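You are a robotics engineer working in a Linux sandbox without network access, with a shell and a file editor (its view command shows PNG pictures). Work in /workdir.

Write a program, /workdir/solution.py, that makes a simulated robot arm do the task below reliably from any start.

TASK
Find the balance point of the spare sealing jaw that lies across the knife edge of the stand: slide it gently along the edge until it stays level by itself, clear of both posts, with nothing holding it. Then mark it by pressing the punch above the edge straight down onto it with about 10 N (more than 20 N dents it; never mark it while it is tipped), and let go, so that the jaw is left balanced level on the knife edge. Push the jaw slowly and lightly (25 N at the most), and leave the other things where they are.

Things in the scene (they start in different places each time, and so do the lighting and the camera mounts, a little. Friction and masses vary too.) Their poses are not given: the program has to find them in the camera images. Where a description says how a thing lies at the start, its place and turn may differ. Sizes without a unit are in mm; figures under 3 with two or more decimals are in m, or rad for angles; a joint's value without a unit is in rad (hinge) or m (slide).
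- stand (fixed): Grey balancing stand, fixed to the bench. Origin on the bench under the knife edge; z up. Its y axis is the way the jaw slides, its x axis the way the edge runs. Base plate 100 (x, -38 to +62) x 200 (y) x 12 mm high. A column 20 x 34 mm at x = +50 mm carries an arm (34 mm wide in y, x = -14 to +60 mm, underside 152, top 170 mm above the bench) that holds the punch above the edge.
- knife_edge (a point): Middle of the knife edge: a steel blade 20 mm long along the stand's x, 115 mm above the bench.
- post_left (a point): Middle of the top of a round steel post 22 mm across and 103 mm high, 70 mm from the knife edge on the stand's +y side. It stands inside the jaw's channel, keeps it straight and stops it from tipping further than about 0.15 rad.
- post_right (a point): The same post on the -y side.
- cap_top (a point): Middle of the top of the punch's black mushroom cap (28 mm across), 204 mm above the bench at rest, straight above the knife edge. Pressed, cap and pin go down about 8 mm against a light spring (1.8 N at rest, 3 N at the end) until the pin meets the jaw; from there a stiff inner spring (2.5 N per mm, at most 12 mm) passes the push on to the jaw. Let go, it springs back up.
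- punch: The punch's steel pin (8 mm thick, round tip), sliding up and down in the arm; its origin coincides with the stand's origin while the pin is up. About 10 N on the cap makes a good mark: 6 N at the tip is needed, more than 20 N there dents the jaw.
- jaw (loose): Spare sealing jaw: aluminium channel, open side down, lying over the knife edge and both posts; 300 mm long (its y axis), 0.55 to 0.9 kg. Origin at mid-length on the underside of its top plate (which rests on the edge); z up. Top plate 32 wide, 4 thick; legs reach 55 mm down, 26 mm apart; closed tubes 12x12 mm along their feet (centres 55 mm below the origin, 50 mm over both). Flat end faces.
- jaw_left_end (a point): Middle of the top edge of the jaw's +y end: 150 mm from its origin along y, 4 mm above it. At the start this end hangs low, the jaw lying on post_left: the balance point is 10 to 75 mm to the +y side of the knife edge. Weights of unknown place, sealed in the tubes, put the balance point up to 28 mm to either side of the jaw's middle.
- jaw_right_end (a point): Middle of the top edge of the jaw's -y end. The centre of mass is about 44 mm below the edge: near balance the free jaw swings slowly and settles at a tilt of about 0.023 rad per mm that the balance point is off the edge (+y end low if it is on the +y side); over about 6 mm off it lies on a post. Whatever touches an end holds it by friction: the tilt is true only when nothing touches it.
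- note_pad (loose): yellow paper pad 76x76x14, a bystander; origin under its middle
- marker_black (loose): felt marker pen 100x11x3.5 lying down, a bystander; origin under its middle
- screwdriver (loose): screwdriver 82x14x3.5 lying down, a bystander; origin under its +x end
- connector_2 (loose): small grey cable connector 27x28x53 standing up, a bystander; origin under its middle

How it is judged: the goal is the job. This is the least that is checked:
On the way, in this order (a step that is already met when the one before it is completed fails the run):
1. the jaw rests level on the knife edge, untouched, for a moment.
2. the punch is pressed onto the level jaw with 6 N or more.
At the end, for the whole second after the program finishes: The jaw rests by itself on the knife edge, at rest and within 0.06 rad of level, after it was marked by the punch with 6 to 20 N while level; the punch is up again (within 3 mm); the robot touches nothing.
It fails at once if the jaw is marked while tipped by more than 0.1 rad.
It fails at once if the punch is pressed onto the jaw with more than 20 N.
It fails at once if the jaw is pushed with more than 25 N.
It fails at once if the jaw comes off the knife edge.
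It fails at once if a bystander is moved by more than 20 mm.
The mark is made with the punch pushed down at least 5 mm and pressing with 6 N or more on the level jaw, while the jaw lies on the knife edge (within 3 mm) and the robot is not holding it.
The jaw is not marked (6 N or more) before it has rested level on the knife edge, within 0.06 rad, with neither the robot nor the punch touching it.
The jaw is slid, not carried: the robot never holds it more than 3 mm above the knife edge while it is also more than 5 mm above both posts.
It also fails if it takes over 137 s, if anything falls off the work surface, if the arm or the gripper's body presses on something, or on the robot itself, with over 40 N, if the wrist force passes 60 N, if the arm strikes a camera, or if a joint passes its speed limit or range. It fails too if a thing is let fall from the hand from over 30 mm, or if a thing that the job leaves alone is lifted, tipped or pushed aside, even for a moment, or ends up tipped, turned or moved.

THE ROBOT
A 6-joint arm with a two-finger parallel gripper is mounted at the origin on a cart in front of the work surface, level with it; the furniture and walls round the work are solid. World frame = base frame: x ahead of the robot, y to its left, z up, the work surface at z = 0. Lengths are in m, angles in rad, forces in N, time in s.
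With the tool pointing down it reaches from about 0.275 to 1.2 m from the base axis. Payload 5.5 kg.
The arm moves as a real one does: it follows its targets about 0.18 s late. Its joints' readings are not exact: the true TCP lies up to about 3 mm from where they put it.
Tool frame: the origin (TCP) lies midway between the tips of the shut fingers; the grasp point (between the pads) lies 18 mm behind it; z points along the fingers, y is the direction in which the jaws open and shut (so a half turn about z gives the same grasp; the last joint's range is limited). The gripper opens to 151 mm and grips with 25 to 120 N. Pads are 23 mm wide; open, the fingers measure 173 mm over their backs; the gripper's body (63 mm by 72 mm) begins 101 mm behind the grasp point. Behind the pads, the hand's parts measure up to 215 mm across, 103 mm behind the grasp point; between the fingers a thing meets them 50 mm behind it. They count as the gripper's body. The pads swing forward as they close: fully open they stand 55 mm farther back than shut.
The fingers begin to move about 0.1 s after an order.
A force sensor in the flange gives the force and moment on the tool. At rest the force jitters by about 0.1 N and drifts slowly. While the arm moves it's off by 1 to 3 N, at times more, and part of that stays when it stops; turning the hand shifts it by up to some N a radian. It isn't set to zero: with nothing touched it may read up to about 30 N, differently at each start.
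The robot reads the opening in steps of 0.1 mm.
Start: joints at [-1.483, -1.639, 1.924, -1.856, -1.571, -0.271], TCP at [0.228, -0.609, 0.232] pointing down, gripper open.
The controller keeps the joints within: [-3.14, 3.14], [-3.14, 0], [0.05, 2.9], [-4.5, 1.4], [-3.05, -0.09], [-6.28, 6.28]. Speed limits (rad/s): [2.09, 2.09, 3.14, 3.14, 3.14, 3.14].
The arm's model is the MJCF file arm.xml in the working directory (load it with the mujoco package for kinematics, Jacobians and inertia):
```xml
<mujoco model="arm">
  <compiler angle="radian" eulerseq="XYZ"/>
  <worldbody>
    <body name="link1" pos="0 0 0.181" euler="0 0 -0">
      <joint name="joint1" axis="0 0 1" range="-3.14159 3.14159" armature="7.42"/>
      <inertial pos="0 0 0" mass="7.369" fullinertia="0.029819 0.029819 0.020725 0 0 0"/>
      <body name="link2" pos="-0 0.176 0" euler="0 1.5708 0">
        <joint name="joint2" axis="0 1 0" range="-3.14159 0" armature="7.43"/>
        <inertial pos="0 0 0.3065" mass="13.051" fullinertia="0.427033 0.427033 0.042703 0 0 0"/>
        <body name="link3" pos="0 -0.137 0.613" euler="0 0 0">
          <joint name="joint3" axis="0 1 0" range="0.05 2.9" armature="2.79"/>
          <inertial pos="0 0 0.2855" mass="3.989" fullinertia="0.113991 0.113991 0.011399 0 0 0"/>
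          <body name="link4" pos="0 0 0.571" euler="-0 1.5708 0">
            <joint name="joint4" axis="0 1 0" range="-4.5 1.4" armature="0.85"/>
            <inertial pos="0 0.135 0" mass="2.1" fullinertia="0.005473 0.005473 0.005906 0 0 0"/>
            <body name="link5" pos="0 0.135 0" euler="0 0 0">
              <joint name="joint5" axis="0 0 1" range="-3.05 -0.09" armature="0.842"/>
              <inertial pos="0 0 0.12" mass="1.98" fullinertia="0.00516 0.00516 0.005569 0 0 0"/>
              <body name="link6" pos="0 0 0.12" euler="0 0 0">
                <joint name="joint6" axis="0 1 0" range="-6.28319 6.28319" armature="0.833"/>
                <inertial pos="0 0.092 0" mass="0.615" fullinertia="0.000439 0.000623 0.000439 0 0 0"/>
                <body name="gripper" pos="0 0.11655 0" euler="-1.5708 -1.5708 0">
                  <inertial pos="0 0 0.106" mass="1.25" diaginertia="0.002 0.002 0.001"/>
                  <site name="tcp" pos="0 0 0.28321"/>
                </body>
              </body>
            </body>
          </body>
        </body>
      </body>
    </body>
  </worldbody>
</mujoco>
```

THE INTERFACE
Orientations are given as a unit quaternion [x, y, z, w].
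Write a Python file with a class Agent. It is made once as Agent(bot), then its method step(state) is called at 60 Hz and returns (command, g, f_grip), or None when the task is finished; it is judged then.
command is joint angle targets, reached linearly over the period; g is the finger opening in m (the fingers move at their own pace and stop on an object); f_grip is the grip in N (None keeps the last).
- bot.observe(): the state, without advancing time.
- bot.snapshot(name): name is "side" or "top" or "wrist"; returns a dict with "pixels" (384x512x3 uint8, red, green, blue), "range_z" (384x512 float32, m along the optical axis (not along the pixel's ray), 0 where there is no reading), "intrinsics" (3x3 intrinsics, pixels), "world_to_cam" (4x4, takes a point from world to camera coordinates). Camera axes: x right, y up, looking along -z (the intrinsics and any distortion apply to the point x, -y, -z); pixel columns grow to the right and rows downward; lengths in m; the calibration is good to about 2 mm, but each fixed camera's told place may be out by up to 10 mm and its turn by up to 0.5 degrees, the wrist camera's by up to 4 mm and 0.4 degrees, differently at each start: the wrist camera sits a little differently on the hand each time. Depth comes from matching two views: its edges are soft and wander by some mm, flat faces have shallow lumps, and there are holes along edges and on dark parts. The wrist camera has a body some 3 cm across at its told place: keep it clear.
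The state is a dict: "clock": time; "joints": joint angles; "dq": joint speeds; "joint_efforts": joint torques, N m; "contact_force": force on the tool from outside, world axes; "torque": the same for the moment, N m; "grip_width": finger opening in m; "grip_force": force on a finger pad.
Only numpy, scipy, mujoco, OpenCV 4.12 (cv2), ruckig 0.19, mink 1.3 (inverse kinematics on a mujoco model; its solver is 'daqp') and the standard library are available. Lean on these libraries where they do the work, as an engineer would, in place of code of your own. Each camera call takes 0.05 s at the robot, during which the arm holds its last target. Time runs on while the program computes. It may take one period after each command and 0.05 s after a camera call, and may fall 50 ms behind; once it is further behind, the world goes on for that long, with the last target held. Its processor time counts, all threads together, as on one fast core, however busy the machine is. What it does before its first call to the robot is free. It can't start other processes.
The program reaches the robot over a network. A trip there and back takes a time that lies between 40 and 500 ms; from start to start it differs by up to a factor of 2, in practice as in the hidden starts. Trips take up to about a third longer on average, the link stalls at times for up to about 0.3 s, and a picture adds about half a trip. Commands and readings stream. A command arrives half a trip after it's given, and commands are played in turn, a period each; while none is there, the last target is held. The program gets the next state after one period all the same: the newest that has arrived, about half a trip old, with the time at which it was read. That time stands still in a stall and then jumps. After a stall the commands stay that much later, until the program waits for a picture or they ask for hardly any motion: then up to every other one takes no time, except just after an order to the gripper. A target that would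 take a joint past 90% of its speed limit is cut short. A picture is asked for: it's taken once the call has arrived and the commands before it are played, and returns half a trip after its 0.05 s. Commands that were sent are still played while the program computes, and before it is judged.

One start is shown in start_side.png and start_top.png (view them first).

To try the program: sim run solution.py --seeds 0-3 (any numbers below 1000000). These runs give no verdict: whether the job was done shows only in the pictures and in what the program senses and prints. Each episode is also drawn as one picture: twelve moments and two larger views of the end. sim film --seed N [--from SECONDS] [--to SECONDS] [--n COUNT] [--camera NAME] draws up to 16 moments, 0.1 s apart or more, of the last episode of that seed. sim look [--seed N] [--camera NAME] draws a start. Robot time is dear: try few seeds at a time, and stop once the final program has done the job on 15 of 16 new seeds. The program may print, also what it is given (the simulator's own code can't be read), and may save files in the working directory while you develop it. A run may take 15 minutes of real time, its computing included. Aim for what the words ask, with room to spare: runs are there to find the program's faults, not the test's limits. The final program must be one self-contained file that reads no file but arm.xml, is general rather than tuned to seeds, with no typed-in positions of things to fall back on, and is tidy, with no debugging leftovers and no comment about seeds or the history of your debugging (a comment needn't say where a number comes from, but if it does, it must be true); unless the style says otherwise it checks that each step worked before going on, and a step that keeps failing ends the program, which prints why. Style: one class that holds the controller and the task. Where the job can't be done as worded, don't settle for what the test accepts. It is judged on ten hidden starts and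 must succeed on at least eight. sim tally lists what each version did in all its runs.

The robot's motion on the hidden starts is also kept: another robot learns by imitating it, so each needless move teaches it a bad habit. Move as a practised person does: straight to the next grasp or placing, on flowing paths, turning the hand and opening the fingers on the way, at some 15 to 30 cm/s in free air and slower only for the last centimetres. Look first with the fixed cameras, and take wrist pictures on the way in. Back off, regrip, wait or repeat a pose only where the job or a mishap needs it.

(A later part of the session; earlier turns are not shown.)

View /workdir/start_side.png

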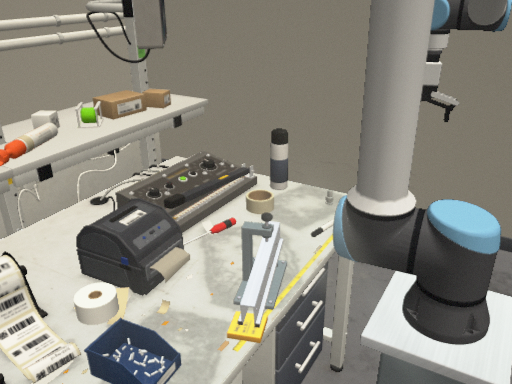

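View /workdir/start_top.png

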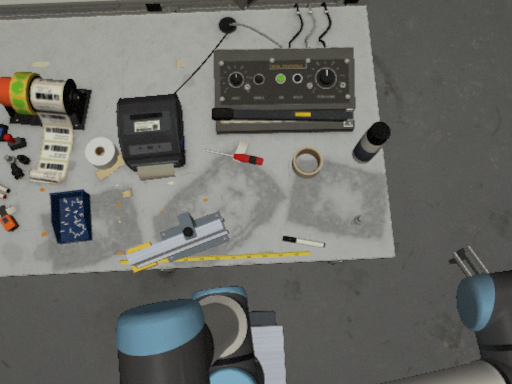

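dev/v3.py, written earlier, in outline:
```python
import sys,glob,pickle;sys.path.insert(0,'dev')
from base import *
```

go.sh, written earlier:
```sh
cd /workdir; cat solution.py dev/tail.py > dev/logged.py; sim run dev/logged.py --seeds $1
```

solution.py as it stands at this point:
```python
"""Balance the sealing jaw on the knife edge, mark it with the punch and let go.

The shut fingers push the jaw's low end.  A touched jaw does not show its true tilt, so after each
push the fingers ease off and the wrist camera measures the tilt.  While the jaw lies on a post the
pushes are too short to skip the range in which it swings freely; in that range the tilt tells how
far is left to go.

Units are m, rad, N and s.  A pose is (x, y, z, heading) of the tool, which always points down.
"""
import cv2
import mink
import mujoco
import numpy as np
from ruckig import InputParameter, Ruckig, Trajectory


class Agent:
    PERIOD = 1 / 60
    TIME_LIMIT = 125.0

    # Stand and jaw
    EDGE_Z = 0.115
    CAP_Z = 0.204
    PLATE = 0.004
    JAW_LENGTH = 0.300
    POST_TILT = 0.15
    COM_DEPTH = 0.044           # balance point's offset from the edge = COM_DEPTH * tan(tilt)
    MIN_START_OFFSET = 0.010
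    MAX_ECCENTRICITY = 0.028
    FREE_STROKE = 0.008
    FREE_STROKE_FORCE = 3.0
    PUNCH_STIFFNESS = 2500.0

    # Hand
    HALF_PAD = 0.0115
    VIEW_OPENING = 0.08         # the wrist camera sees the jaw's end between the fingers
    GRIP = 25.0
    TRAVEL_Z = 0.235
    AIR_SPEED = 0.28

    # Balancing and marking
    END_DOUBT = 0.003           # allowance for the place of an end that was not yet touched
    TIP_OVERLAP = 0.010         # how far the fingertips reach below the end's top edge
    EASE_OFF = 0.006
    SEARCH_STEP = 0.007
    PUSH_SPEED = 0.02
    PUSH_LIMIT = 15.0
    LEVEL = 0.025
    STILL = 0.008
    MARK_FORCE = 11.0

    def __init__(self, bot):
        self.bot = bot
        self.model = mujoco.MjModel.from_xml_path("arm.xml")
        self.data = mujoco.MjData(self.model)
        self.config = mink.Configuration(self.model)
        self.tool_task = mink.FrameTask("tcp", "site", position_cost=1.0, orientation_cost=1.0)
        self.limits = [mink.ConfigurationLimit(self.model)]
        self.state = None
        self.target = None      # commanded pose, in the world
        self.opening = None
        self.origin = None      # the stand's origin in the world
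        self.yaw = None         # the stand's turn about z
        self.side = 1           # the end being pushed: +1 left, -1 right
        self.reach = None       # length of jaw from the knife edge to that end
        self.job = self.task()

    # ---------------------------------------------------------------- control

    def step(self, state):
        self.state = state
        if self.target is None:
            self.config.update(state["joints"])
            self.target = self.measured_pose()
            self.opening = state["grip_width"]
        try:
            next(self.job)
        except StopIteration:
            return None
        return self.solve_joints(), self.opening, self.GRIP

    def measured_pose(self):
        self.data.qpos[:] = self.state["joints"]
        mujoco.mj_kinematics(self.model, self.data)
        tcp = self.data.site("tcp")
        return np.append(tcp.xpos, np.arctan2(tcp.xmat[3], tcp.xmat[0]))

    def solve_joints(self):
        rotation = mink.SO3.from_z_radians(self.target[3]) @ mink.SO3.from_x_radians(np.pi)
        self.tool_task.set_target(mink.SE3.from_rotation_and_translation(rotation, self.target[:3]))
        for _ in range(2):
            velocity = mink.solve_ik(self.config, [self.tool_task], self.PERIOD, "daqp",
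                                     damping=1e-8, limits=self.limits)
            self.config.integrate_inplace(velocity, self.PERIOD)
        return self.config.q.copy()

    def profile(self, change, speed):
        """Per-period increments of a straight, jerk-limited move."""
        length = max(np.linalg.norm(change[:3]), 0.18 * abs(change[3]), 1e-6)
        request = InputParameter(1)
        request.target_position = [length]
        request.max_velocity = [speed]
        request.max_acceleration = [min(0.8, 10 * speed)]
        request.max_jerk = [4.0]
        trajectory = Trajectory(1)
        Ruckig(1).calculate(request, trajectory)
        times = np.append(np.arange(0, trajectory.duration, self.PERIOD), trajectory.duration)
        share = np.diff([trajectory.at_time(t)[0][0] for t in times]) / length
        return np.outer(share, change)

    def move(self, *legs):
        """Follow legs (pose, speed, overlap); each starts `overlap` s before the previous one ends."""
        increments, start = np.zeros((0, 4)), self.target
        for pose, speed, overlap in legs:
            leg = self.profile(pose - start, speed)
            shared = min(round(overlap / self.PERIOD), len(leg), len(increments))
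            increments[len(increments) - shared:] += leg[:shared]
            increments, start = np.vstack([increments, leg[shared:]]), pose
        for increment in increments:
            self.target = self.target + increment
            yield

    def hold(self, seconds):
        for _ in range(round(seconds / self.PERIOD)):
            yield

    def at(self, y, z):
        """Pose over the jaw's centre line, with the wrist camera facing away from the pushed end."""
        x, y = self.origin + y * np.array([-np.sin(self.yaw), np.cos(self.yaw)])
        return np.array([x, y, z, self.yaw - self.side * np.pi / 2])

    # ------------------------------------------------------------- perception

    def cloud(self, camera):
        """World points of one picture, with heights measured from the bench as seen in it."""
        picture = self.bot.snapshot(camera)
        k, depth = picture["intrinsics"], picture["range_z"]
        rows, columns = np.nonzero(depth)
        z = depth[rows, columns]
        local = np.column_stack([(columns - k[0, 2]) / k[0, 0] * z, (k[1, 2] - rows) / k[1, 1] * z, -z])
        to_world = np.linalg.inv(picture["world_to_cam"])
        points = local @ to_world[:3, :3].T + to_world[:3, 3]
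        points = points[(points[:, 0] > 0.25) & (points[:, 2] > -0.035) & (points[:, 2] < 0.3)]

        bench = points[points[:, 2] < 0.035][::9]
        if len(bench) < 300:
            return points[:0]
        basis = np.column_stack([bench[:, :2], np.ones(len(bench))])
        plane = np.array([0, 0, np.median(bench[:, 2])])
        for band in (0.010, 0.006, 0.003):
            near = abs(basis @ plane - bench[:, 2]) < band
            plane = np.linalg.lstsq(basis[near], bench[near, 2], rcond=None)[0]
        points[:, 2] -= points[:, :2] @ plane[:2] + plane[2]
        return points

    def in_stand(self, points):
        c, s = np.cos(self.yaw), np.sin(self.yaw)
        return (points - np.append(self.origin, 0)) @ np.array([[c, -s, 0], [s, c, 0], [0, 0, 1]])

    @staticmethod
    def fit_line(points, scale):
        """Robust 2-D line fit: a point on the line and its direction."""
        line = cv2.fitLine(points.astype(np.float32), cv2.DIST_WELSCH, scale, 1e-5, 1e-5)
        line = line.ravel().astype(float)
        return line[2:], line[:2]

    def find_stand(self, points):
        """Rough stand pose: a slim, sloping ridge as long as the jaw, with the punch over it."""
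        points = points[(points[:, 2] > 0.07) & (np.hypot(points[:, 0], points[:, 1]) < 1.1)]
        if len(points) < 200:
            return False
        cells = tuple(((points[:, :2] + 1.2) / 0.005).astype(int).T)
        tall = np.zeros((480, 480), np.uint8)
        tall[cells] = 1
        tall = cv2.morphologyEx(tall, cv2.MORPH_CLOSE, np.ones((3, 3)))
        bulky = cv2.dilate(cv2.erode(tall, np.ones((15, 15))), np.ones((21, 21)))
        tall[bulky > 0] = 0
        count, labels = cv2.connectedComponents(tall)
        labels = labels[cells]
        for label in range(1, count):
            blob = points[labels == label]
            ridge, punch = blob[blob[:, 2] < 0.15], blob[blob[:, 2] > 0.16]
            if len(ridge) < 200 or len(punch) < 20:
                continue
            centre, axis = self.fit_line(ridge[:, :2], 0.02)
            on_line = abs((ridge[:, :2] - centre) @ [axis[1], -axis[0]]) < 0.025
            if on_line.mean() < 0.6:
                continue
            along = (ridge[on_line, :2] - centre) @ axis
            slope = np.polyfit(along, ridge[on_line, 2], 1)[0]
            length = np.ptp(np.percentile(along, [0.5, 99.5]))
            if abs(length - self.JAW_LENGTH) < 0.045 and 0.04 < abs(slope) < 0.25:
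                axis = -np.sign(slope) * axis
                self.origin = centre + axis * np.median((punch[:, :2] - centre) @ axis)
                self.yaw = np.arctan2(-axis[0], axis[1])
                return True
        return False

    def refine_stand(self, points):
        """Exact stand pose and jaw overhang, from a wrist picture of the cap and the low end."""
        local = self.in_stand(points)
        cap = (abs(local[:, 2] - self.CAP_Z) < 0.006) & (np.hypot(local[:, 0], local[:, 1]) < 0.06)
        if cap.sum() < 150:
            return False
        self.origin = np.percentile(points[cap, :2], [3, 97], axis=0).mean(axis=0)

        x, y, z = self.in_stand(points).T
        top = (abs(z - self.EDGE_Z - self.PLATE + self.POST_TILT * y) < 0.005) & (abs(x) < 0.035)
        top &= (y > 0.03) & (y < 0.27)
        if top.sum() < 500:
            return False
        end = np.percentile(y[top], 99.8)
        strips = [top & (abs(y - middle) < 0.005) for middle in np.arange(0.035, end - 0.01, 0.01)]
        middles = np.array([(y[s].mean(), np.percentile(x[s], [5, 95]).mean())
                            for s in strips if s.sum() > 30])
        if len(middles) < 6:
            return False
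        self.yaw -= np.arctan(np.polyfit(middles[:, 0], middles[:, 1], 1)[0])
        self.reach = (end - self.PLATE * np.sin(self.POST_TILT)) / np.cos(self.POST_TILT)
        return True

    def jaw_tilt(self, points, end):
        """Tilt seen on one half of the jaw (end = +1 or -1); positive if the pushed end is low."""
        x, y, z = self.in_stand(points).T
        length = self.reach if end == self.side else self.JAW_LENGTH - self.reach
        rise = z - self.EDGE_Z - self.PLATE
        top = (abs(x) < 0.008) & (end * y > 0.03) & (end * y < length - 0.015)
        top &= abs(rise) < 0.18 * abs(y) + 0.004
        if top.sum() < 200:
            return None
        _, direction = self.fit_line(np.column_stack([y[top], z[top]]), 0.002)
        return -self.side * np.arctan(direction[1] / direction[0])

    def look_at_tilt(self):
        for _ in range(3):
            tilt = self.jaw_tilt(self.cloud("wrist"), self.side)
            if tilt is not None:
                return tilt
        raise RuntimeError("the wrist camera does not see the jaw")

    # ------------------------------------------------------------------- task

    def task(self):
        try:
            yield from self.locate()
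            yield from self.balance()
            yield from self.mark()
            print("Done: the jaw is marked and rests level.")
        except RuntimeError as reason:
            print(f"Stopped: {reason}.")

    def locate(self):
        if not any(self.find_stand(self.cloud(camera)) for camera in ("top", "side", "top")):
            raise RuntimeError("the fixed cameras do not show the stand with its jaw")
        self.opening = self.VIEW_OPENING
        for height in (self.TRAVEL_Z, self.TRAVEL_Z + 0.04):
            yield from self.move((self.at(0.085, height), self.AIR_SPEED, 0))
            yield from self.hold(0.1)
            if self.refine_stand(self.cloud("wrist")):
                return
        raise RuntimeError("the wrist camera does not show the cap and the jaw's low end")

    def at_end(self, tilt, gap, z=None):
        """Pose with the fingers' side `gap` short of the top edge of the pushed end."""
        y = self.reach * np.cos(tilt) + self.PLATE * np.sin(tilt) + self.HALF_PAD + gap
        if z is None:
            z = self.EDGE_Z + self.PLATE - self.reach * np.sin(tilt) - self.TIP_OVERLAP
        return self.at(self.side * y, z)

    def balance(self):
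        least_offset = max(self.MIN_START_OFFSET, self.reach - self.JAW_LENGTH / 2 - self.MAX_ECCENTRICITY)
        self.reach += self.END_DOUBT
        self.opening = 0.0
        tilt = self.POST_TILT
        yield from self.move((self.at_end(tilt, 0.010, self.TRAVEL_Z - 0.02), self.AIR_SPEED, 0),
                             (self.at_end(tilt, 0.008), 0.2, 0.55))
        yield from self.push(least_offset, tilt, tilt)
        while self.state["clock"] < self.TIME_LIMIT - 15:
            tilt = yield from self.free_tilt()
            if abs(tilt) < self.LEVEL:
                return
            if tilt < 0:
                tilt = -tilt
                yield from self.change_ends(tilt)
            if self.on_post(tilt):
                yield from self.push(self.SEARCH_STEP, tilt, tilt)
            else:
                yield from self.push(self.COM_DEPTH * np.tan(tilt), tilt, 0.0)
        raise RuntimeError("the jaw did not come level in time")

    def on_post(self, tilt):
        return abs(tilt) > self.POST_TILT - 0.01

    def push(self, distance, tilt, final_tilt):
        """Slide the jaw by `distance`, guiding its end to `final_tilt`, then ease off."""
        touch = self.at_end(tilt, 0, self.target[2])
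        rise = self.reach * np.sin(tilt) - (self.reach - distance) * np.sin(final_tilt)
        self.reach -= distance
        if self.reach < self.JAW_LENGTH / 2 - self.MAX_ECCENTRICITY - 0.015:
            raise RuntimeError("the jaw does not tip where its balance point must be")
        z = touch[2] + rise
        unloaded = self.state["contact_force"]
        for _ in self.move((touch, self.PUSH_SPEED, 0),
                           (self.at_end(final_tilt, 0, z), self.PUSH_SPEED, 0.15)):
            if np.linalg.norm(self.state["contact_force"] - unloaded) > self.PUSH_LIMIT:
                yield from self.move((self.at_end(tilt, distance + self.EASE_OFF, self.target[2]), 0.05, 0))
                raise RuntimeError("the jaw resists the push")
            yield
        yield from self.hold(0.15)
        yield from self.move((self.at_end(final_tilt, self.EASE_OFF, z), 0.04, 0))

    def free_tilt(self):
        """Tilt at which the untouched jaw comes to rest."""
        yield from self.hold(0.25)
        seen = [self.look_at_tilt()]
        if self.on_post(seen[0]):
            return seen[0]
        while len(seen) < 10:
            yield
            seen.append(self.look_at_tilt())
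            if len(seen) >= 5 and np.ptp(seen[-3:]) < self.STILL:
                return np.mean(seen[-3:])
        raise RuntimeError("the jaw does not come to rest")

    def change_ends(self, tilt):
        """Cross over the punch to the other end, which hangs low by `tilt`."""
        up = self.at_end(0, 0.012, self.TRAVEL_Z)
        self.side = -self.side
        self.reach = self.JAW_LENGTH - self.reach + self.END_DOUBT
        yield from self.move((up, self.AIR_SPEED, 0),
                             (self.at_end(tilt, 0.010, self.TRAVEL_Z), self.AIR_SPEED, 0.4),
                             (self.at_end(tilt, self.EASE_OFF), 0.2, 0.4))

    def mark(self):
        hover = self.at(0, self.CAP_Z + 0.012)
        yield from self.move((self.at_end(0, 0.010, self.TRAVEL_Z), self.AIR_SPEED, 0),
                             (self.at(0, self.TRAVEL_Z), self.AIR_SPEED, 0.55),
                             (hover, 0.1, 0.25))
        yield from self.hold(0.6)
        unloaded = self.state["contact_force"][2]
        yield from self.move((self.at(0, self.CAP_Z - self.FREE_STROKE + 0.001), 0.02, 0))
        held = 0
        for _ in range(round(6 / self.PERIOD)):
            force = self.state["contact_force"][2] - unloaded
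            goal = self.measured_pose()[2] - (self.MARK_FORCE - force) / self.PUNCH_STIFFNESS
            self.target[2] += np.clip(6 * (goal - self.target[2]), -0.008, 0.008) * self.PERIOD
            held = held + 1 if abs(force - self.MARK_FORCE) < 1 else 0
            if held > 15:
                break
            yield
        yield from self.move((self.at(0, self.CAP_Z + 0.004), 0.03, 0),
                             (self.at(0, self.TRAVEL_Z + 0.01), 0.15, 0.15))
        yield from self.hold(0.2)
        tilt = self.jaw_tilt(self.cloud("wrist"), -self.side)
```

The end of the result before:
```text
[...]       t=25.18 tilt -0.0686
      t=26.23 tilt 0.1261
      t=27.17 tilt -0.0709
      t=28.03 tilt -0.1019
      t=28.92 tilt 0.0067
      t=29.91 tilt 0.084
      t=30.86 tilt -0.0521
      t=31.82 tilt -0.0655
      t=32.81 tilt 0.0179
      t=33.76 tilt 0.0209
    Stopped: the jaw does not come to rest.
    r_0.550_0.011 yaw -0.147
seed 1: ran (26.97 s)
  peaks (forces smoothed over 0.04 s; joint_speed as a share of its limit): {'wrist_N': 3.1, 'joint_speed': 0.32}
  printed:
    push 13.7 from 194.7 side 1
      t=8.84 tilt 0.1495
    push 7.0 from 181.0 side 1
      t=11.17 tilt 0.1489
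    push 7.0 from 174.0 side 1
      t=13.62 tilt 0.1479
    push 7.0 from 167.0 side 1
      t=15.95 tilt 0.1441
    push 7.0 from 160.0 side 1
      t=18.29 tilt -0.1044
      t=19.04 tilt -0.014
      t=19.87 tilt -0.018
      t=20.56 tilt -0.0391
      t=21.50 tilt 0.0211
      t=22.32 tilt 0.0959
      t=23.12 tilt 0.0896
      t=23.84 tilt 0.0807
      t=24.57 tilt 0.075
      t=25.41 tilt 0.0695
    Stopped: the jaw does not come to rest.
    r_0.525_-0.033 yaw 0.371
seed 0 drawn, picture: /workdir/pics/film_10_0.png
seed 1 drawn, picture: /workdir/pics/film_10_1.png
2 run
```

```bash
cd /workdir; cat > dev/v5.py <<'E'
import sys,glob,pickle;sys.path.insert(0,'dev')
from v3 import *
pl=[]
for f in sys.argv[3:]:
    d=pickle.load(open('data/'+f+'.pkl','rb'));L=np.array(d['log']);a=d['yaw'];R=np.array([[np.cos(a),-np.sin(a),0],[np.sin(a),np.cos(a),0],[0,0,1]])
    n=(L.shape[1]-8)//2;t=L[:,0];t0,t1=float(sys.argv[1]),float(sys.argv[2])
    if t0<0:t0+=t[-1];t1+=t[-1]
    L=L[(t>t0)&(t<t1)];o=np.r_[d['o'],0]
    T=(L[:,1:4]-o)@R;M=(L[:,1+n:4+n]-o)@R;F=L[:,-7:-4]@R;Q=L[:,-4:-1]@R
    pl.append(plot([('y',[T[:,1],M[:,1]]),('z',[T[:,2],M[:,2]]),('F',(F-F[0]).T),('T',(Q-Q[0]).T)],L[:,0]))
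cv2.imwrite('pics/w.png',np.vstack(pl))
E
python dev/v5.py 7.3 26 r_0.550_0.011 r_0.525_-0.033; sim film --seed 1 --from 17.4 --to 18.9 --n 16 --camera side
```

View /workdir/pics/w.png

```text
picture: /workdir/pics/part_0_1.png
```

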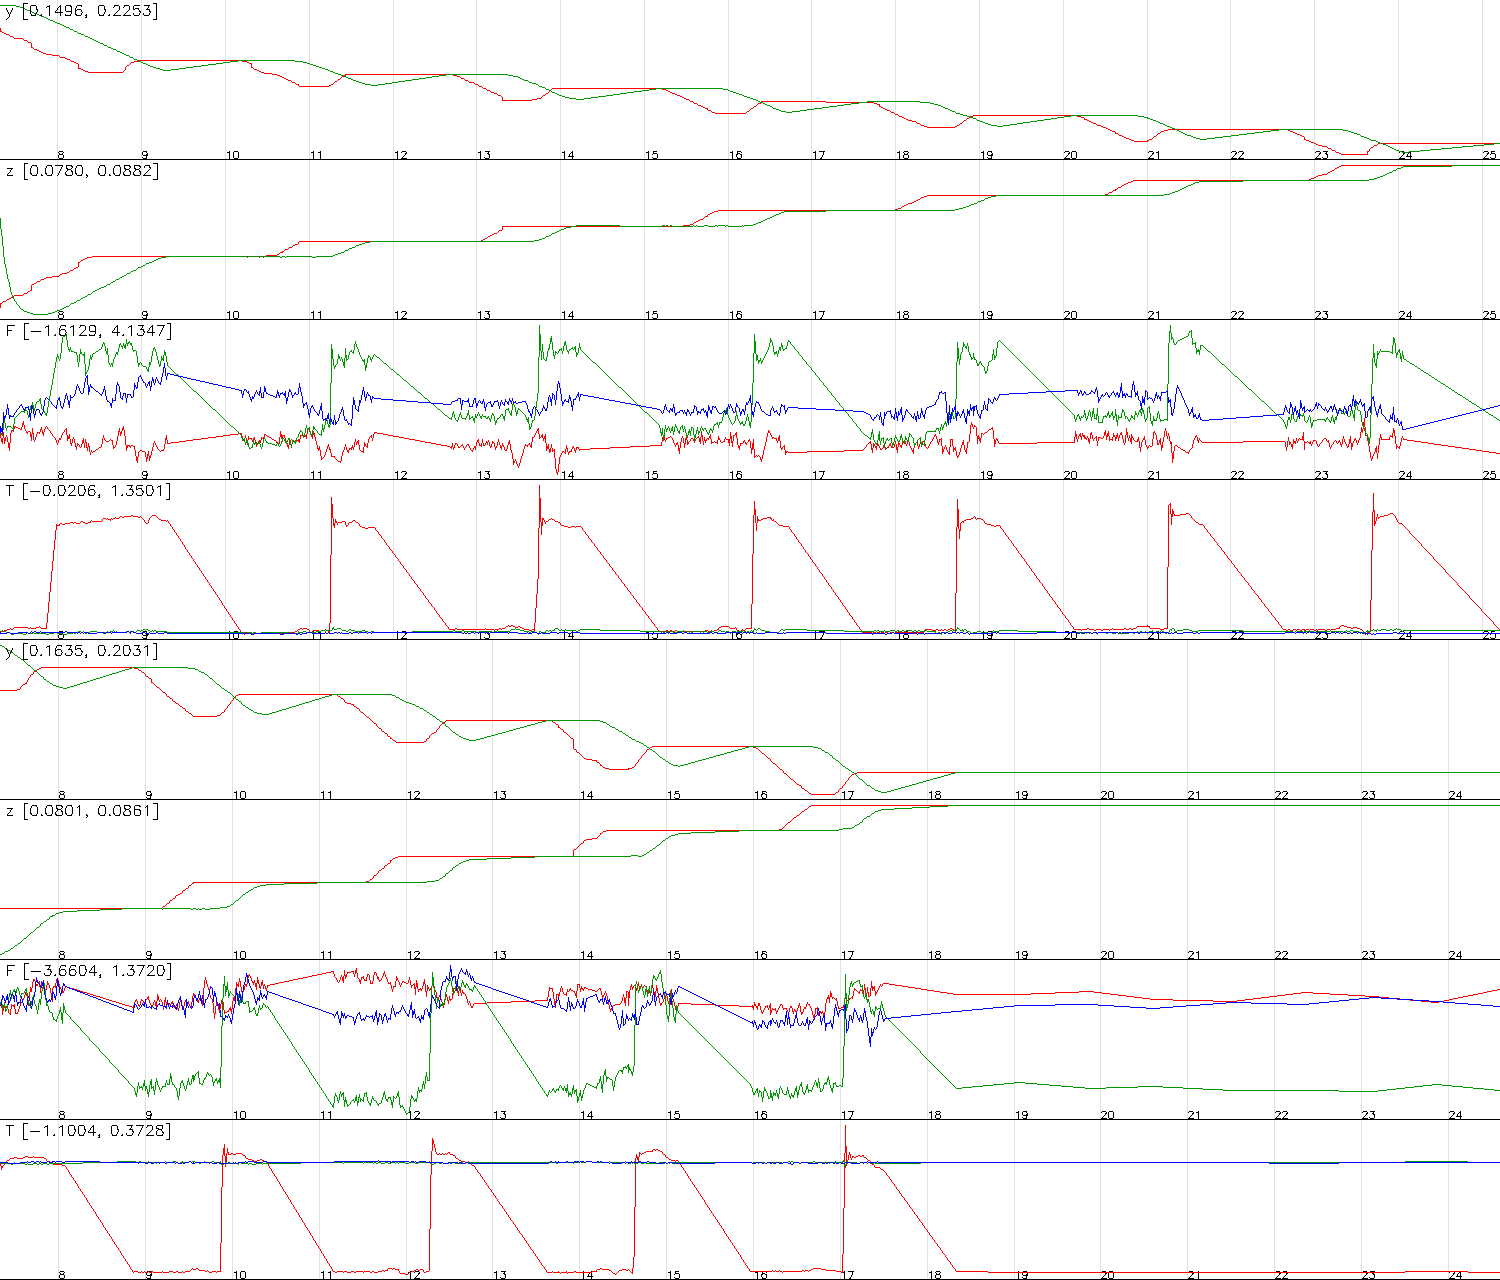

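```bash
cd /workdir; python - <<'E'
s=open('solution.py').read()
def rep(a,b):
    global s
    assert s.count(a)==1,a
    s=s.replace(a,b)
rep(s[:s.index('import cv2')],'''"""Balance the sealing jaw on the knife edge, mark it with the punch and let go.

The shut fingers push the jaw's low end.  A touched jaw does not show its true tilt, so after each
push the fingers ease off and the wrist camera measures the tilt.  While the jaw lies on a post the
pushes are too short to skip the range in which it swings freely; in that range the tilt tells how
far is left to go.  The jaw is hardly damped, so the fingers lean over its end: drawn back slowly,
they let the end rise to its resting tilt without setting it swinging.

Units are m, rad, N and s.  A pose is (x, y, z, heading, lean) of the downward-pointing tool.
"""
''')
rep(s[s.index("    # Balancing and marking"):s.index("    def __init__")],'''    # Balancing and marking
    LEAN = 0.2
    END_DOUBT = 0.003           # allowance for the place of an end that was not yet touched
    TIP_OVERLAP = 0.007         # how far the TCP reaches below the end's top edge
    SEARCH_STEP = 0.0065
    PUSH_SPEED = 0.02
    PUSH_LIMIT = 15.0
    LIFTED_TILT = 0.135         # below this the jaw has left the post
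    PEEK_TILT = 0.11            # how far the end may rise between two search steps
    LEVEL = 0.025
    SAMPLE_SPACING = 1.3        # about one and a half swings
    MARK_FORCE = 11.0

''')
rep("np.append(tcp.xpos, np.arctan2(tcp.xmat[3], tcp.xmat[0]))","np.append(tcp.xpos, [np.arctan2(tcp.xmat[3], tcp.xmat[0]), np.arcsin(-tcp.xmat[6])])")
rep('''        rotation = mink.SO3.from_z_radians(self.target[3]) @ mink.SO3.from_x_radians(np.pi)
''','''        rotation = mink.SO3.from_rpy_radians(roll=np.pi, pitch=self.target[4], yaw=self.target[3])
''')
rep("0.18 * abs(change[3])","0.18 * np.linalg.norm(change[3:])")
rep("min(0.8, 10 * speed)","0.8")
rep("np.zeros((0, 4))","np.zeros((0, 5))")
rep("def at(self, y, z):","def at(self, y, z, lean=0.0):")
rep("self.yaw - self.side * np.pi / 2])","self.yaw - self.side * np.pi / 2, lean])")
rep(s[s.index("    def at_end("):s.index("    def change_ends")],'''    def edge_z(self, tilt):
        """Height of the pushed end's top edge."""
        return self.EDGE_Z + self.PLATE * np.cos(tilt) - self.reach * np.sin(tilt)

    def at_end(self, tilt, z, gap=0.0):
        """Pose at height z with the leaning fingers' side `gap` short of the pushed end's top edge."""
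        y = self.reach * np.cos(tilt) + self.PLATE * np.sin(tilt) + gap
        y += self.HALF_PAD / np.cos(self.LEAN) + (self.edge_z(tilt) - z) * np.tan(self.LEAN)
        return self.at(self.side * y, z, self.LEAN)

    def above_end(self):
        """Pose from which the fingers can go straight down past the pushed end."""
        return self.at(self.side * (self.reach + self.HALF_PAD + 0.015), self.TRAVEL_Z, self.LEAN)

    def balance(self):
        least_offset = max(self.MIN_START_OFFSET, self.reach - self.JAW_LENGTH / 2 - self.MAX_ECCENTRICITY)
        self.reach += self.END_DOUBT
        self.opening = 0.0
        tilt = self.POST_TILT
        yield from self.move((self.above_end(), self.AIR_SPEED, 0),
                             (self.at_end(tilt, self.edge_z(tilt) - self.TIP_OVERLAP, 0.006), 0.2, 0.55))
        yield from self.search(least_offset)
        while True:
            tilt = yield from self.resting_tilt()
            if abs(tilt) < self.LEVEL:
                return
            if tilt < 0:
                tilt = -tilt
                yield from self.change_ends(tilt)
            if tilt > self.LIFTED_TILT:
                yield from self.search(self.SEARCH_STEP)
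            else:
                yield from self.push(self.COM_DEPTH * np.tan(tilt), tilt, self.LEVEL)
                yield from self.let_go()

    def search(self, distance):
        """Push in steps until the end rises off the post, then let go."""
        while True:
            yield from self.push(distance, self.POST_TILT, self.POST_TILT)
            yield from self.move((self.at_end(self.PEEK_TILT, self.target[2]), 0.007, 0))
            yield from self.hold(0.15)
            if self.look_at_tilt() < self.LIFTED_TILT:
                break
            distance = self.SEARCH_STEP
        yield from self.move(self.rise_leg(self.PEEK_TILT, self.LEVEL, rate=0.09))
        yield from self.let_go()

    def push(self, distance, tilt, final_tilt):
        """Slide the jaw by `distance`, guiding its end from `tilt` to `final_tilt` by friction."""
        start = self.target
        touch = self.at_end(tilt, start[2])
        overlap = self.edge_z(tilt) - start[2]
        self.reach -= distance
        if self.reach < self.JAW_LENGTH / 2 - self.MAX_ECCENTRICITY - 0.015:
            raise RuntimeError("the jaw does not tip where its balance point must be")
        goal = self.at_end(final_tilt, self.edge_z(final_tilt) - overlap)
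        unloaded = self.state["contact_force"]
        for _ in self.move((touch, self.PUSH_SPEED, 0), (goal, self.PUSH_SPEED, 0.12)):
            if np.linalg.norm(self.state["contact_force"] - unloaded) > self.PUSH_LIMIT:
                yield from self.move((start, 0.05, 0))
                raise RuntimeError("the jaw resists the push")
            yield
        yield from self.hold(0.2)

    def rise_leg(self, tilt, final_tilt, rate):
        """Leg that draws the fingers back so that the end can rise at `rate` rad/s."""
        start, goal = (self.at_end(t, self.target[2]) for t in (tilt, final_tilt))
        return goal, np.linalg.norm(goal - start) * rate / (tilt - final_tilt), 0

    def let_go(self):
        """Let the end rise through level very slowly, then get clear of it."""
        yield from self.move(self.rise_leg(self.LEVEL, -self.LEVEL, rate=0.035),
                             (self.at_end(-self.POST_TILT, self.target[2], 0.002), 0.01, 0.03))

    def resting_tilt(self):
        """Tilt about which the untouched jaw rests; waits for a swing to die down."""
        seen = []
        while True:
            asked = self.state["clock"]
            seen.append(self.look_at_tilt())
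            tilt = np.mean(seen[-3:])
            if len(seen) > 1 and np.ptp(seen[-3:]) < (0.012 if abs(tilt) < self.LEVEL else 0.03):
                return tilt
            yield
            yield from self.hold(self.SAMPLE_SPACING - (self.state["clock"] - asked))

''')
rep(s[s.index("        up = self.at_end(0, 0.012"):s.index("    def mark")],'''        up = self.above_end()
        self.side = -self.side
        self.reach = self.JAW_LENGTH - self.reach + self.END_DOUBT
        down = self.at_end(tilt, self.edge_z(tilt) - self.TIP_OVERLAP, 0.006)
        yield from self.move((up, self.AIR_SPEED, 0), (self.above_end(), self.AIR_SPEED, 0.4), (down, 0.2, 0.4))

''')
rep("self.at_end(0, 0.010, self.TRAVEL_Z), self.AIR_SPEED, 0),\n                             (self.at(0, self.TRAVEL_Z), self.AIR_SPEED, 0.55)","self.above_end(), self.AIR_SPEED, 0),\n                             (self.at(0, self.TRAVEL_Z), self.AIR_SPEED, 0.45)")
rep('''        try:
            next(self.job)''','''        if state["clock"] > self.TIME_LIMIT:
            print("Stopped: the jaw did not come to rest level in time.")
            return None
        try:
            next(self.job)''')
open('solution.py','w').write(s)
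E
cat >> dev/tail.py <<'E'
    def resting_tilt(s):
        r=yield from super().resting_tilt()
        print('  rest %.4f'%r)
        if EXTRA and abs(r)<s.LEVEL:
            for k in range(4):
                yield from s.hold(.1+.17*k); s.look_at_tilt()
        return r
EXTRA=1
E
sh dev/go.sh 0-1
```

```text
seed 0: ran (120.55 s, 0.07 s of it while the program computed)
  peaks (forces smoothed over 0.04 s; joint_speed as a share of its limit): {'wrist_N': 2.68, 'joint_speed': 0.58}
  printed:
    push 26.5 from 207.5 side 1
      t=10.19 tilt 0.1499
    push 6.5 from 181.0 side 1
      t=12.51 tilt 0.1487
    push 6.5 from 174.5 side 1
      t=14.71 tilt 0.1468
    push 6.5 from 168.0 side 1
      t=17.12 tilt 0.1479
    push 6.5 from 161.5 side 1
      t=19.38 tilt 0.1473
    push 6.5 from 155.0 side 1
      t=21.67 tilt 0.1467
    push 6.5 from 148.5 side 1
      t=23.74 tilt 0.1358
    push 6.5 from 142.0 side 1
      t=26.04 tilt 0.1117
      t=29.89 tilt -0.0673
      t=31.00 tilt -0.0792
      rest -0.0733
    push 3.2 from 167.5 side -1
      t=39.00 tilt 0.0824
      t=40.33 tilt 0.0818
      rest 0.0821
    push 3.6 from 164.3 side -1
      t=44.34 tilt 0.0826
      t=45.74 tilt 0.0812
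      rest 0.0819
    push 3.6 from 160.7 side -1
      t=49.94 tilt 0.0816
      t=50.98 tilt 0.0822
      rest 0.0819
    push 3.6 from 157.0 side -1
      t=55.09 tilt 0.0833
      t=56.41 tilt 0.0815
      rest 0.0824
    push 3.6 from 153.4 side -1
      t=60.40 tilt 0.0796
      t=61.76 tilt 0.0819
      rest 0.0807
    push 3.6 from 149.8 side -1
      t=65.78 tilt 0.0832
      t=67.11 tilt 0.0813
      rest 0.0822
    push 3.6 from 146.2 side -1
      t=71.03 tilt 0.0834
      t=72.40 tilt 0.0826
      rest 0.0830
    push 3.7 from 142.6 side -1
      t=76.28 tilt 0.0791
      t=77.51 tilt 0.0824
      rest 0.0807
    push 3.6 from 138.9 side -1
      t=81.56 tilt 0.0808
      t=82.60 tilt 0.0808
      rest 0.0808
    push 3.6 from 135.4 side -1
      t=86.62 tilt 0.0813
      t=87.68 tilt 0.0813
      rest 0.0813
    push 3.6 from 131.8 side -1
      t=91.82 tilt 0.0836
      t=93.00 tilt 0.0858
      rest 0.0847
    push 3.7 from 128.2 side -1
      t=97.00 tilt 0.0889
      t=98.08 tilt 0.0879
      rest 0.0884
    push 3.9 from 124.5 side -1
      t=102.09 tilt 0.0868
      t=103.44 tilt 0.0858
      rest 0.0863
    push 3.8 from 120.6 side -1
      t=107.25 tilt 0.0941
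      t=108.56 tilt 0.0881
      rest 0.0911
    push 4.0 from 116.8 side -1
      t=112.46 tilt 0.0936
      t=113.73 tilt 0.1032
      rest 0.0984
    push 4.3 from 112.8 side -1
      t=117.64 tilt 0.1069
      t=118.92 tilt 0.1046
      rest 0.1057
    push 4.7 from 108.4 side -1
    Stopped: the jaw does not tip where its balance point must be.
    r_0.550_0.011 yaw -0.147
seed 1: ran (45.26 s)
  peaks (forces smoothed over 0.04 s; joint_speed as a share of its limit): {'wrist_N': 10.65, 'joint_speed': 0.32}
  printed:
    push 13.7 from 194.7 side 1
      t=8.84 tilt 0.1492
    push 6.5 from 181.0 side 1
      t=10.98 tilt 0.1494
    push 6.5 from 174.5 side 1
      t=13.07 tilt 0.1483
    push 6.5 from 168.0 side 1
      t=15.13 tilt 0.1461
    push 6.5 from 161.5 side 1
      t=17.32 tilt 0.1338
      t=20.99 tilt 0.0319
      t=22.38 tilt 0.0319
      rest 0.0319
    push 1.4 from 155.0 side 1
      t=25.82 tilt -0.0004
      t=27.07 tilt 0.0005
      rest 0.0001
      t=28.11 tilt -0.0003
      t=29.14 tilt -0.001
      t=30.28 tilt -0.001
      t=31.72 tilt -0.0007
      t=43.72 tilt 0.0012
    Done: the jaw is marked and rests level.
    r_0.525_-0.033 yaw 0.371
seed 0 drawn, picture: /workdir/pics/film_12_0.png
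seed 1 drawn, picture: /workdir/pics/film_12_1.png
2 run
```

```bash
cd /workdir; python dev/v5.py 15 26 r_0.525_-0.033; cp pics/w.png pics/w1.png;  python dev/v5.py -13 0 r_0.525_-0.033; python -c "
import cv2,numpy as np
cv2.imwrite('pics/w.png',np.vstack([cv2.imread('pics/w1.png'),cv2.imread('pics/w.png')]))"
cat > dev/v6.py <<'E'
import sys,pickle,numpy as np
np.set_printoptions(precision=2,suppress=True,linewidth=150)
for f in sys.argv[1:]:
    d=pickle.load(open('data/'+f+'.pkl','rb'));L=np.array(d['log']);a=d['yaw'];R=np.array([[np.cos(a),-np.sin(a),0],[np.sin(a),np.cos(a),0],[0,0,1]]);o=np.r_[d['o'],0]
    M=(L[:,6:9]-o)@R;Q=L[:,-4:-1]@R;T=(L[:,1:4]-o)@R
    for k,reach,dist,t0,t1,side in d['ev'][:10]:
        q=abs(Q[k:k+150,0]-Q[k,0]);j=np.argmax(q>.25)+k
        ez=.115+.004*np.cos(t0)-reach*np.sin(t0)
        y=reach*np.cos(t0)+.004*np.sin(t0)+.0115/np.cos(.2)+(ez-M[j,2])*np.tan(.2)
        print(f,side,'t %.2f contact at gap %.2f..%.2f mm'%(L[j,0],(side*M[j-1,1]-y)*1e3,(side*M[j,1]-y)*1e3),q.max().round(2))
E
python dev/v6.py r_0.525_-0.033 r_0.550_0.011
```

View /workdir/pics/w.png

View /workdir/pics/film_12_1.png

```text
r_0.525_-0.033 1 t 7.33 contact at gap -0.51..-1.33 mm 1.05
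r_0.525_-0.033 1 t 8.86 contact at gap 0.63..2.23 mm 1.06
r_0.525_-0.033 1 t 11.00 contact at gap 0.59..2.15 mm 1.07
r_0.525_-0.033 1 t 13.09 contact at gap 0.57..2.04 mm 1.07
r_0.525_-0.033 1 t 15.15 contact at gap 0.47..1.93 mm 1.06
r_0.525_-0.033 1 t 23.41 contact at gap 0.52..0.33 mm 0.81
r_0.550_0.011 1 t 7.30 contact at gap 10.62..10.48 mm 0.86
r_0.550_0.011 1 t 10.21 contact at gap 1.01..2.23 mm 1.02
r_0.550_0.011 1 t 12.53 contact at gap 0.63..2.15 mm 0.92
r_0.550_0.011 1 t 14.72 contact at gap 0.46..2.06 mm 0.91
r_0.550_0.011 1 t 17.13 contact at gap 0.64..1.98 mm 0.92
r_0.550_0.011 1 t 19.40 contact at gap 0.88..1.89 mm 0.9
r_0.550_0.011 1 t 21.68 contact at gap 1.27..1.81 mm 0.93
r_0.550_0.011 1 t 23.76 contact at gap 3.23..1.71 mm 1.0
r_0.550_0.011 -1 t 35.04 contact at gap 32.73..33.55 mm 0.2
r_0.550_0.011 -1 t 39.48 contact at gap 7.48..7.48 mm 0.03
```

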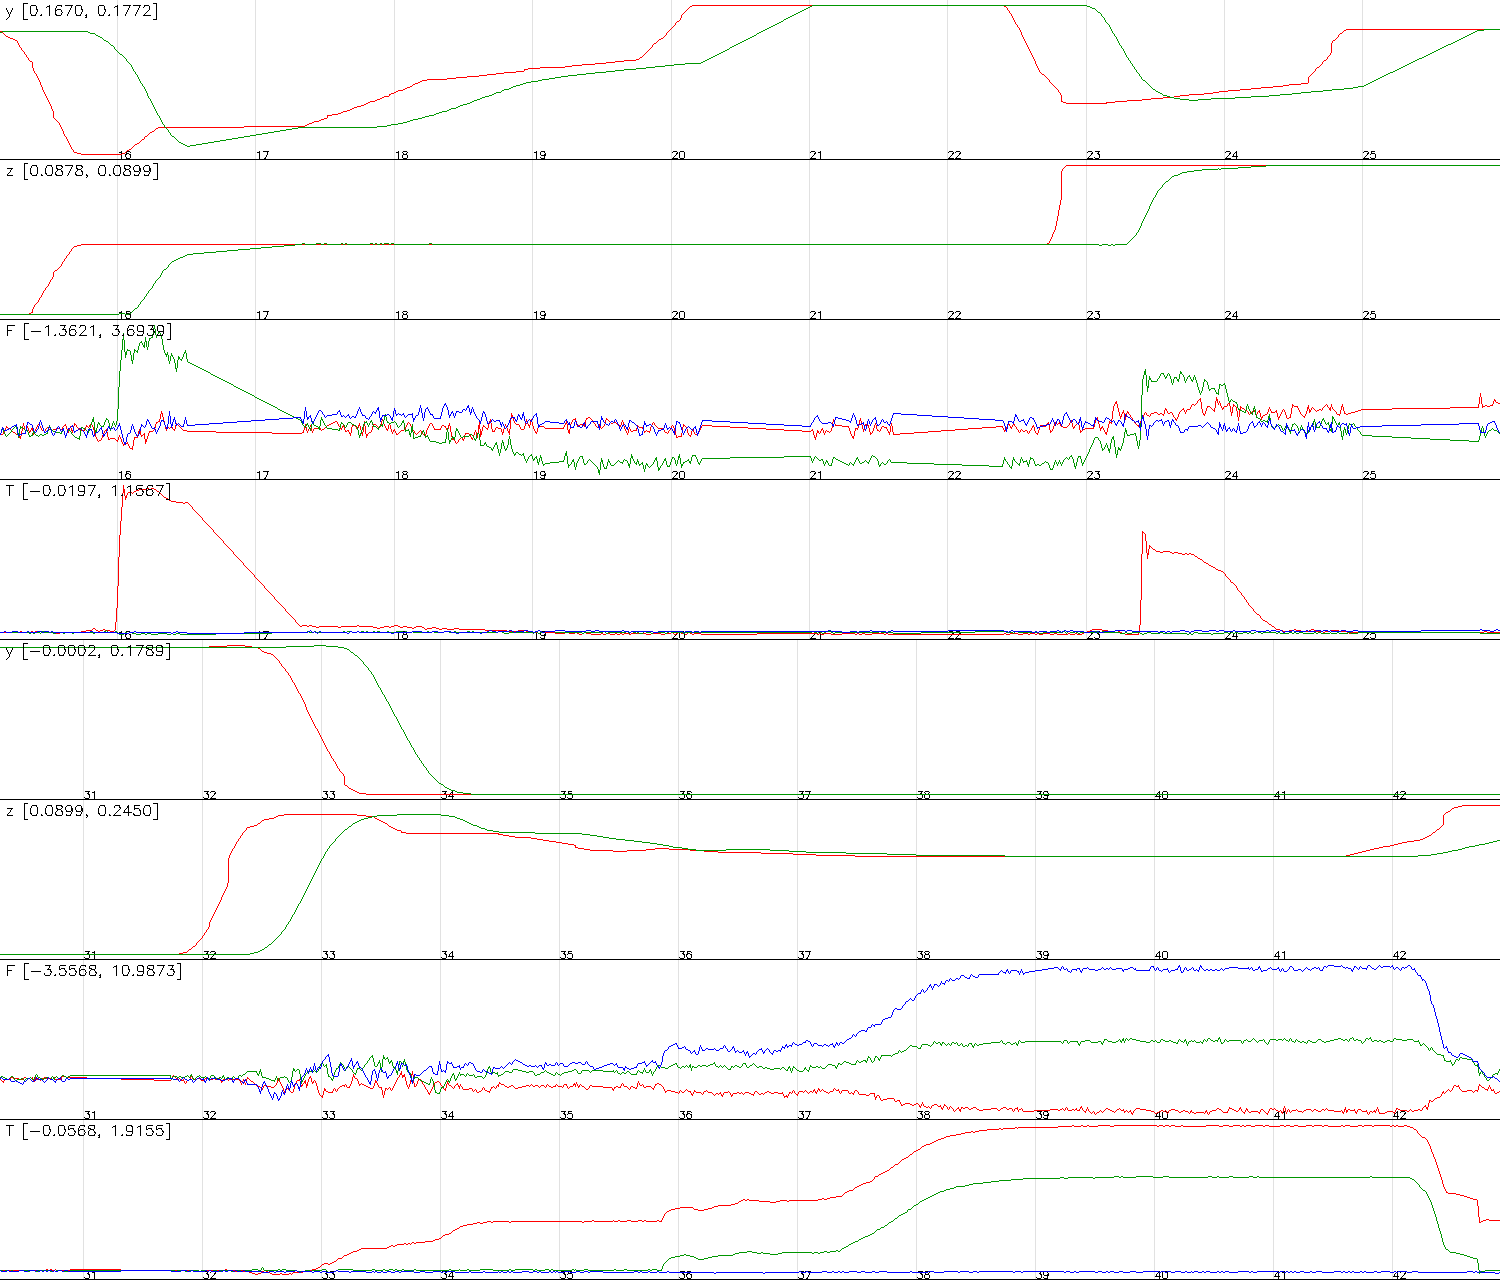

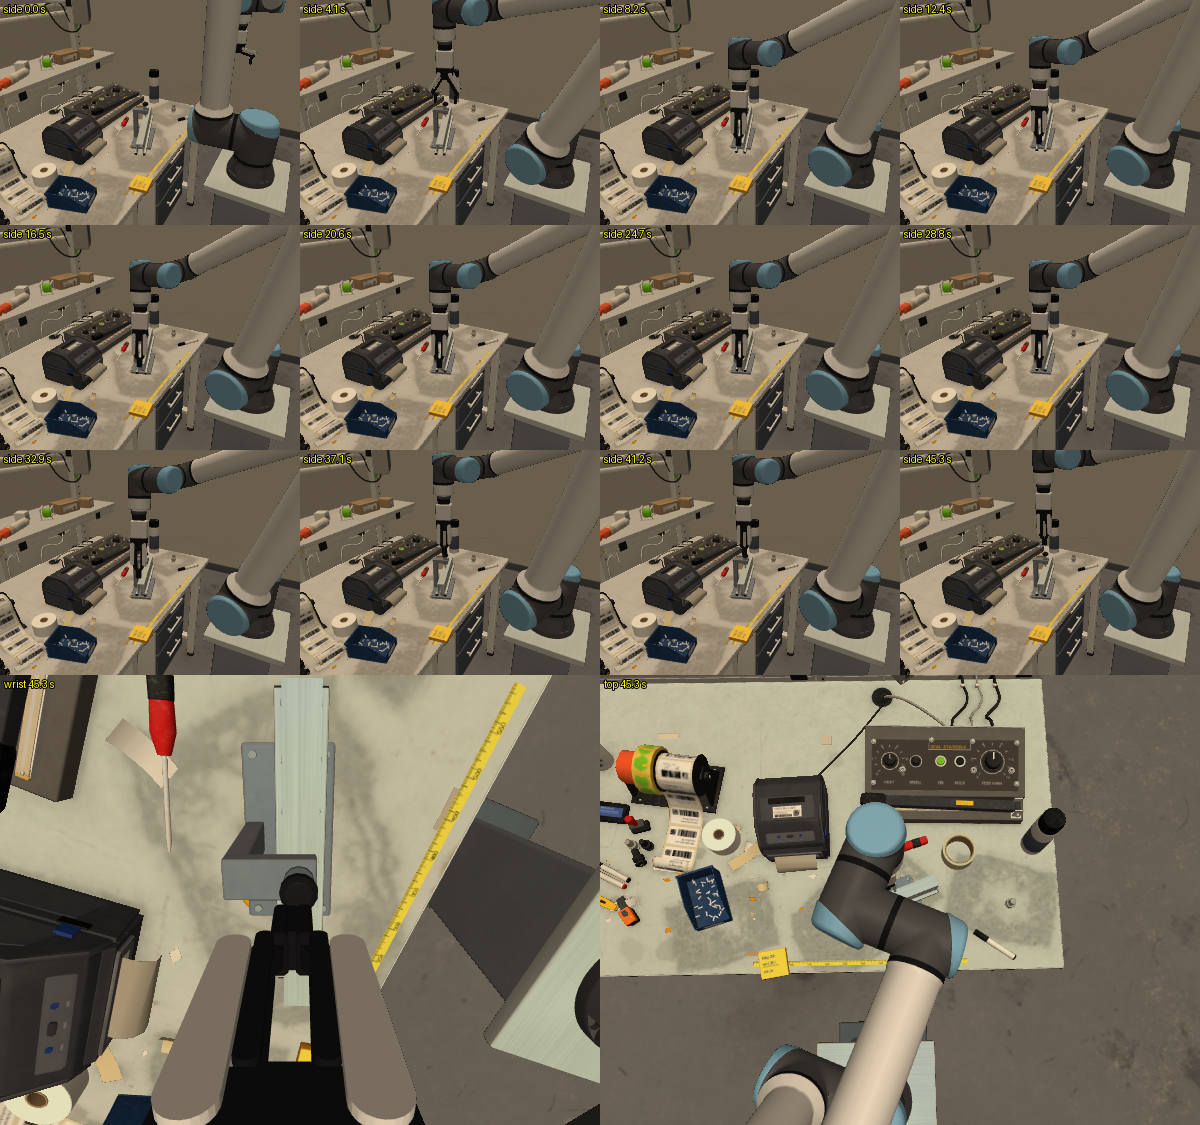

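```bash
cd /workdir; cat > dev/v7.py <<'E'
import sys,pickle,numpy as np
np.set_printoptions(precision=2,suppress=True,linewidth=150)
d=pickle.load(open('data/'+sys.argv[1]+'.pkl','rb'));L=np.array(d['log']);a=d['yaw'];R=np.array([[np.cos(a),-np.sin(a),0],[np.sin(a),np.cos(a),0],[0,0,1]]);o=np.r_[d['o'],0]
M=(L[:,6:9]-o)@R;Q=L[:,-4:-1]@R;F=L[:,-7:-4]@R;T=(L[:,1:4]-o)@R
k=np.nonzero((abs(M[:,1])<.002)&(M[:,2]<.218)&(abs(M[:,0])<.002))[0]
for i in k[::int(sys.argv[2])]:print('%.2f'%L[i,0],'%.2f'%(T[i,2]*1e3),M[i]*1e3,F[i]-F[k[0]],Q[i]-Q[k[0]])
E
python dev/v7.py r_0.525_-0.033 8; sim film --seed 1 --from 34.5 --to 39 --n 4 --camera wrist
```

```text
34.44 216.00 [ -0.07   0.22 217.83] [0. 0. 0.] [0. 0. 0.]
34.50 214.41 [ -0.06   0.14 216.99] [ 0.41 -0.29 -0.07] [ 0. -0. -0.]
34.63 211.75 [ -0.02   0.04 216.24] [-0.16  0.27  0.82] [0. 0. 0.]
34.85 209.08 [ -0.     0.01 216.02] [ 0.11 -0.05  0.25] [0. 0. 0.]
34.98 206.41 [ -0.     0.   216.01] [ 0.19 -0.03  0.53] [0.01 0.   0.01]
35.11 203.75 [  0.03  -0.02 215.69] [0.04 0.16 0.52] [0.01 0.   0.  ]
35.13 201.08 [  0.03  -0.03 215.49] [0.04 0.25 0.44] [ 0.01  0.   -0.  ]
35.26 198.41 [  0.02  -0.02 213.84] [0.13 0.03 0.12] [0.   0.   0.01]
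35.49 197.00 [ -0.01   0.01 209.54] [-0.1  -0.14  0.02] [ 0.01 -0.    0.  ]
35.65 197.93 [  0.01  -0.01 207.49] [-0.19 -0.2  -0.  ] [ 0.01 -0.    0.01]
35.78 199.00 [  0.01  -0.01 205.21] [-0.17 -0.34  0.72] [ 0.01  0.01 -0.  ]
35.88 199.59 [  0.01  -0.01 203.46] [-0.07  0.51  1.42] [ 0.06  0.08 -0.  ]
36.05 198.81 [  0.04  -0.04 200.1 ] [-0.46  0.52  2.13] [ 0.19  0.2  -0.  ]
36.17 197.74 [  0.03  -0.02 198.27] [-0.52  0.64  1.37] [ 0.15  0.14 -0.01]
36.28 196.67 [  0.03  -0.03 197.97] [-0.6   0.73  1.8 ] [ 0.19  0.18 -0.  ]
36.42 195.70 [  0.04  -0.03 198.62] [-0.43  0.24  1.63] [ 0.22  0.2  -0.  ]
36.52 195.45 [  0.06  -0.04 199.23] [-0.53  0.59  1.53] [0.28 0.23 0.  ]
36.68 195.38 [  0.06  -0.04 198.91] [-0.71  0.54  1.8 ] [0.27 0.22 0.  ]
36.84 194.91 [  0.05  -0.04 197.95] [-0.63  0.38  1.64] [0.27 0.21 0.  ]
36.97 194.32 [  0.06  -0.04 197.1 ] [-0.33  0.61  2.5 ] [ 0.28  0.24 -0.  ]
37.09 193.63 [  0.06  -0.03 196.25] [-0.63  0.07  2.57] [ 0.28  0.23 -0.01]
37.23 192.93 [  0.05  -0.04 195.77] [-0.44  0.42  2.31] [0.3  0.24 0.01]
37.38 192.45 [  0.06  -0.04 195.44] [-0.35  0.86  2.36] [0.35 0.28 0.  ]
37.52 192.19 [  0.08  -0.06 194.98] [-0.73  0.96  3.54] [0.47 0.4  0.  ]
37.59 192.00 [  0.09  -0.06 194.72] [-0.81  1.5   3.91] [ 0.52  0.46 -0.  ]
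37.73 191.89 [  0.11  -0.08 194.36] [-1.23  1.59  4.68] [0.65 0.57 0.  ]
37.92 191.82 [  0.15  -0.1  193.6 ] [-1.57  2.21  6.42] [0.85 0.76 0.  ]
38.05 191.74 [  0.17  -0.12 193.08] [-1.52  2.71  7.56] [ 0.99  0.91 -0.  ]
38.17 191.67 [  0.18  -0.13 192.78] [-1.76  2.85  8.13] [ 1.07  1.01 -0.  ]
38.28 191.62 [  0.19  -0.14 192.59] [-1.92  2.65  8.65] [1.13 1.07 0.01]
38.38 191.61 [  0.2   -0.14 192.49] [-2.    2.77  8.92] [1.16 1.1  0.01]
38.48 191.60 [  0.2   -0.15 192.41] [-1.96  2.45  8.82] [1.18 1.14 0.01]
38.72 191.57 [  0.21  -0.15 192.27] [-2.08  3.05  9.42] [1.22 1.18 0.01]
38.85 191.58 [  0.21  -0.15 192.22] [-1.98  2.64  9.39] [1.23 1.19 0.01]
38.92 191.53 [  0.21  -0.15 192.19] [-2.37  3.03  9.27] [1.24 1.21 0.01]
38.92 191.52 [  0.21  -0.15 192.19] [-2.37  3.03  9.27] [1.24 1.21 0.01]
39.24 191.55 [  0.21  -0.16 192.16] [-2.32  3.1   9.59] [1.25 1.21 0.  ]
39.35 191.54 [  0.21  -0.16 192.15] [-2.25  3.02  9.6 ] [1.26 1.22 0.  ]
39.48 191.56 [  0.21  -0.16 192.14] [-2.34  2.92  9.54] [1.26 1.21 0.01]
39.64 191.57 [  0.21  -0.16 192.12] [-2.39  2.86  9.57] [1.25 1.22 0.  ]
39.78 191.56 [  0.22  -0.16 192.11] [-2.5   3.1   9.66] [ 1.26  1.22 -0.  ]
39.85 191.54 [  0.22  -0.16 192.12] [-2.14  3.06  9.43] [ 1.27  1.23 -0.  ]
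39.99 191.57 [  0.22  -0.16 192.12] [-2.41  2.99  9.8 ] [1.27 1.23 0.  ]
40.12 191.54 [  0.22  -0.16 192.13] [-2.31  3.09  9.28] [1.26 1.22 0.01]
40.29 191.55 [  0.22  -0.16 192.14] [-2.61  3.04  9.57] [1.26 1.22 0.  ]
40.40 191.57 [  0.22  -0.16 192.13] [-2.51  2.8   9.67] [1.26 1.22 0.01]
40.54 191.54 [  0.22  -0.16 192.12] [-2.23  3.35  9.43] [1.26 1.22 0.  ]
40.72 191.56 [  0.22  -0.16 192.12] [-2.03  3.14  9.65] [1.26 1.22 0.01]
40.83 191.56 [  0.22  -0.16 192.12] [-2.37  3.3   9.46] [1.26 1.22 0.  ]
40.98 191.56 [  0.22  -0.16 192.13] [-2.1   3.15  9.77] [1.26 1.22 0.01]
41.11 191.54 [  0.22  -0.16 192.13] [-2.55  3.14  9.35] [1.27 1.22 0.01]
41.24 191.54 [  0.22  -0.16 192.13] [-2.47  2.99  9.31] [1.26 1.22 0.01]
41.34 191.56 [  0.22  -0.16 192.13] [-2.16  2.93  9.76] [ 1.27  1.22 -0.  ]
41.46 191.60 [  0.21  -0.16 192.14] [-2.3   2.97  9.9 ] [1.26 1.22 0.  ]
41.61 192.63 [  0.22  -0.16 192.13] [-2.45  3.16  9.75] [1.26 1.22 0.  ]
41.74 196.51 [  0.22  -0.16 192.12] [-2.43  2.85  9.66] [1.26 1.22 0.  ]
41.88 200.51 [  0.22  -0.16 192.12] [-2.01  3.03  9.77] [ 1.26  1.22 -0.  ]
42.03 204.51 [  0.22  -0.16 192.13] [-2.12  3.15  9.73] [ 1.27  1.22 -0.  ]
42.18 207.97 [  0.21  -0.16 192.19] [-2.29  3.01  9.63] [1.22 1.18 0.01]
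42.31 213.28 [  0.14  -0.09 193.19] [-1.34  2.13  7.29] [ 1.02  0.94 -0.  ]
42.42 226.51 [  0.07  -0.02 195.53] [-0.47  1.59  2.03] [ 0.48  0.35 -0.  ]
42.48 239.73 [  0.04   0.   196.99] [-0.4   1.12  1.46] [0.37 0.24 0.  ]
42.67 244.80 [  0.03   0.   202.48] [-0.52  0.93  0.63] [ 0.3   0.16 -0.  ]
42.84 245.00 [  0.01  -0.01 206.97] [-0.28 -0.22 -0.8 ] [ 0.02 -0.   -0.01]
42.91 245.00 [ -0.04   0.04 209.14] [ 0.13  0.   -1.24] [ 0.02 -0.    0.  ]
picture: /workdir/pics/part_1_1.png
```

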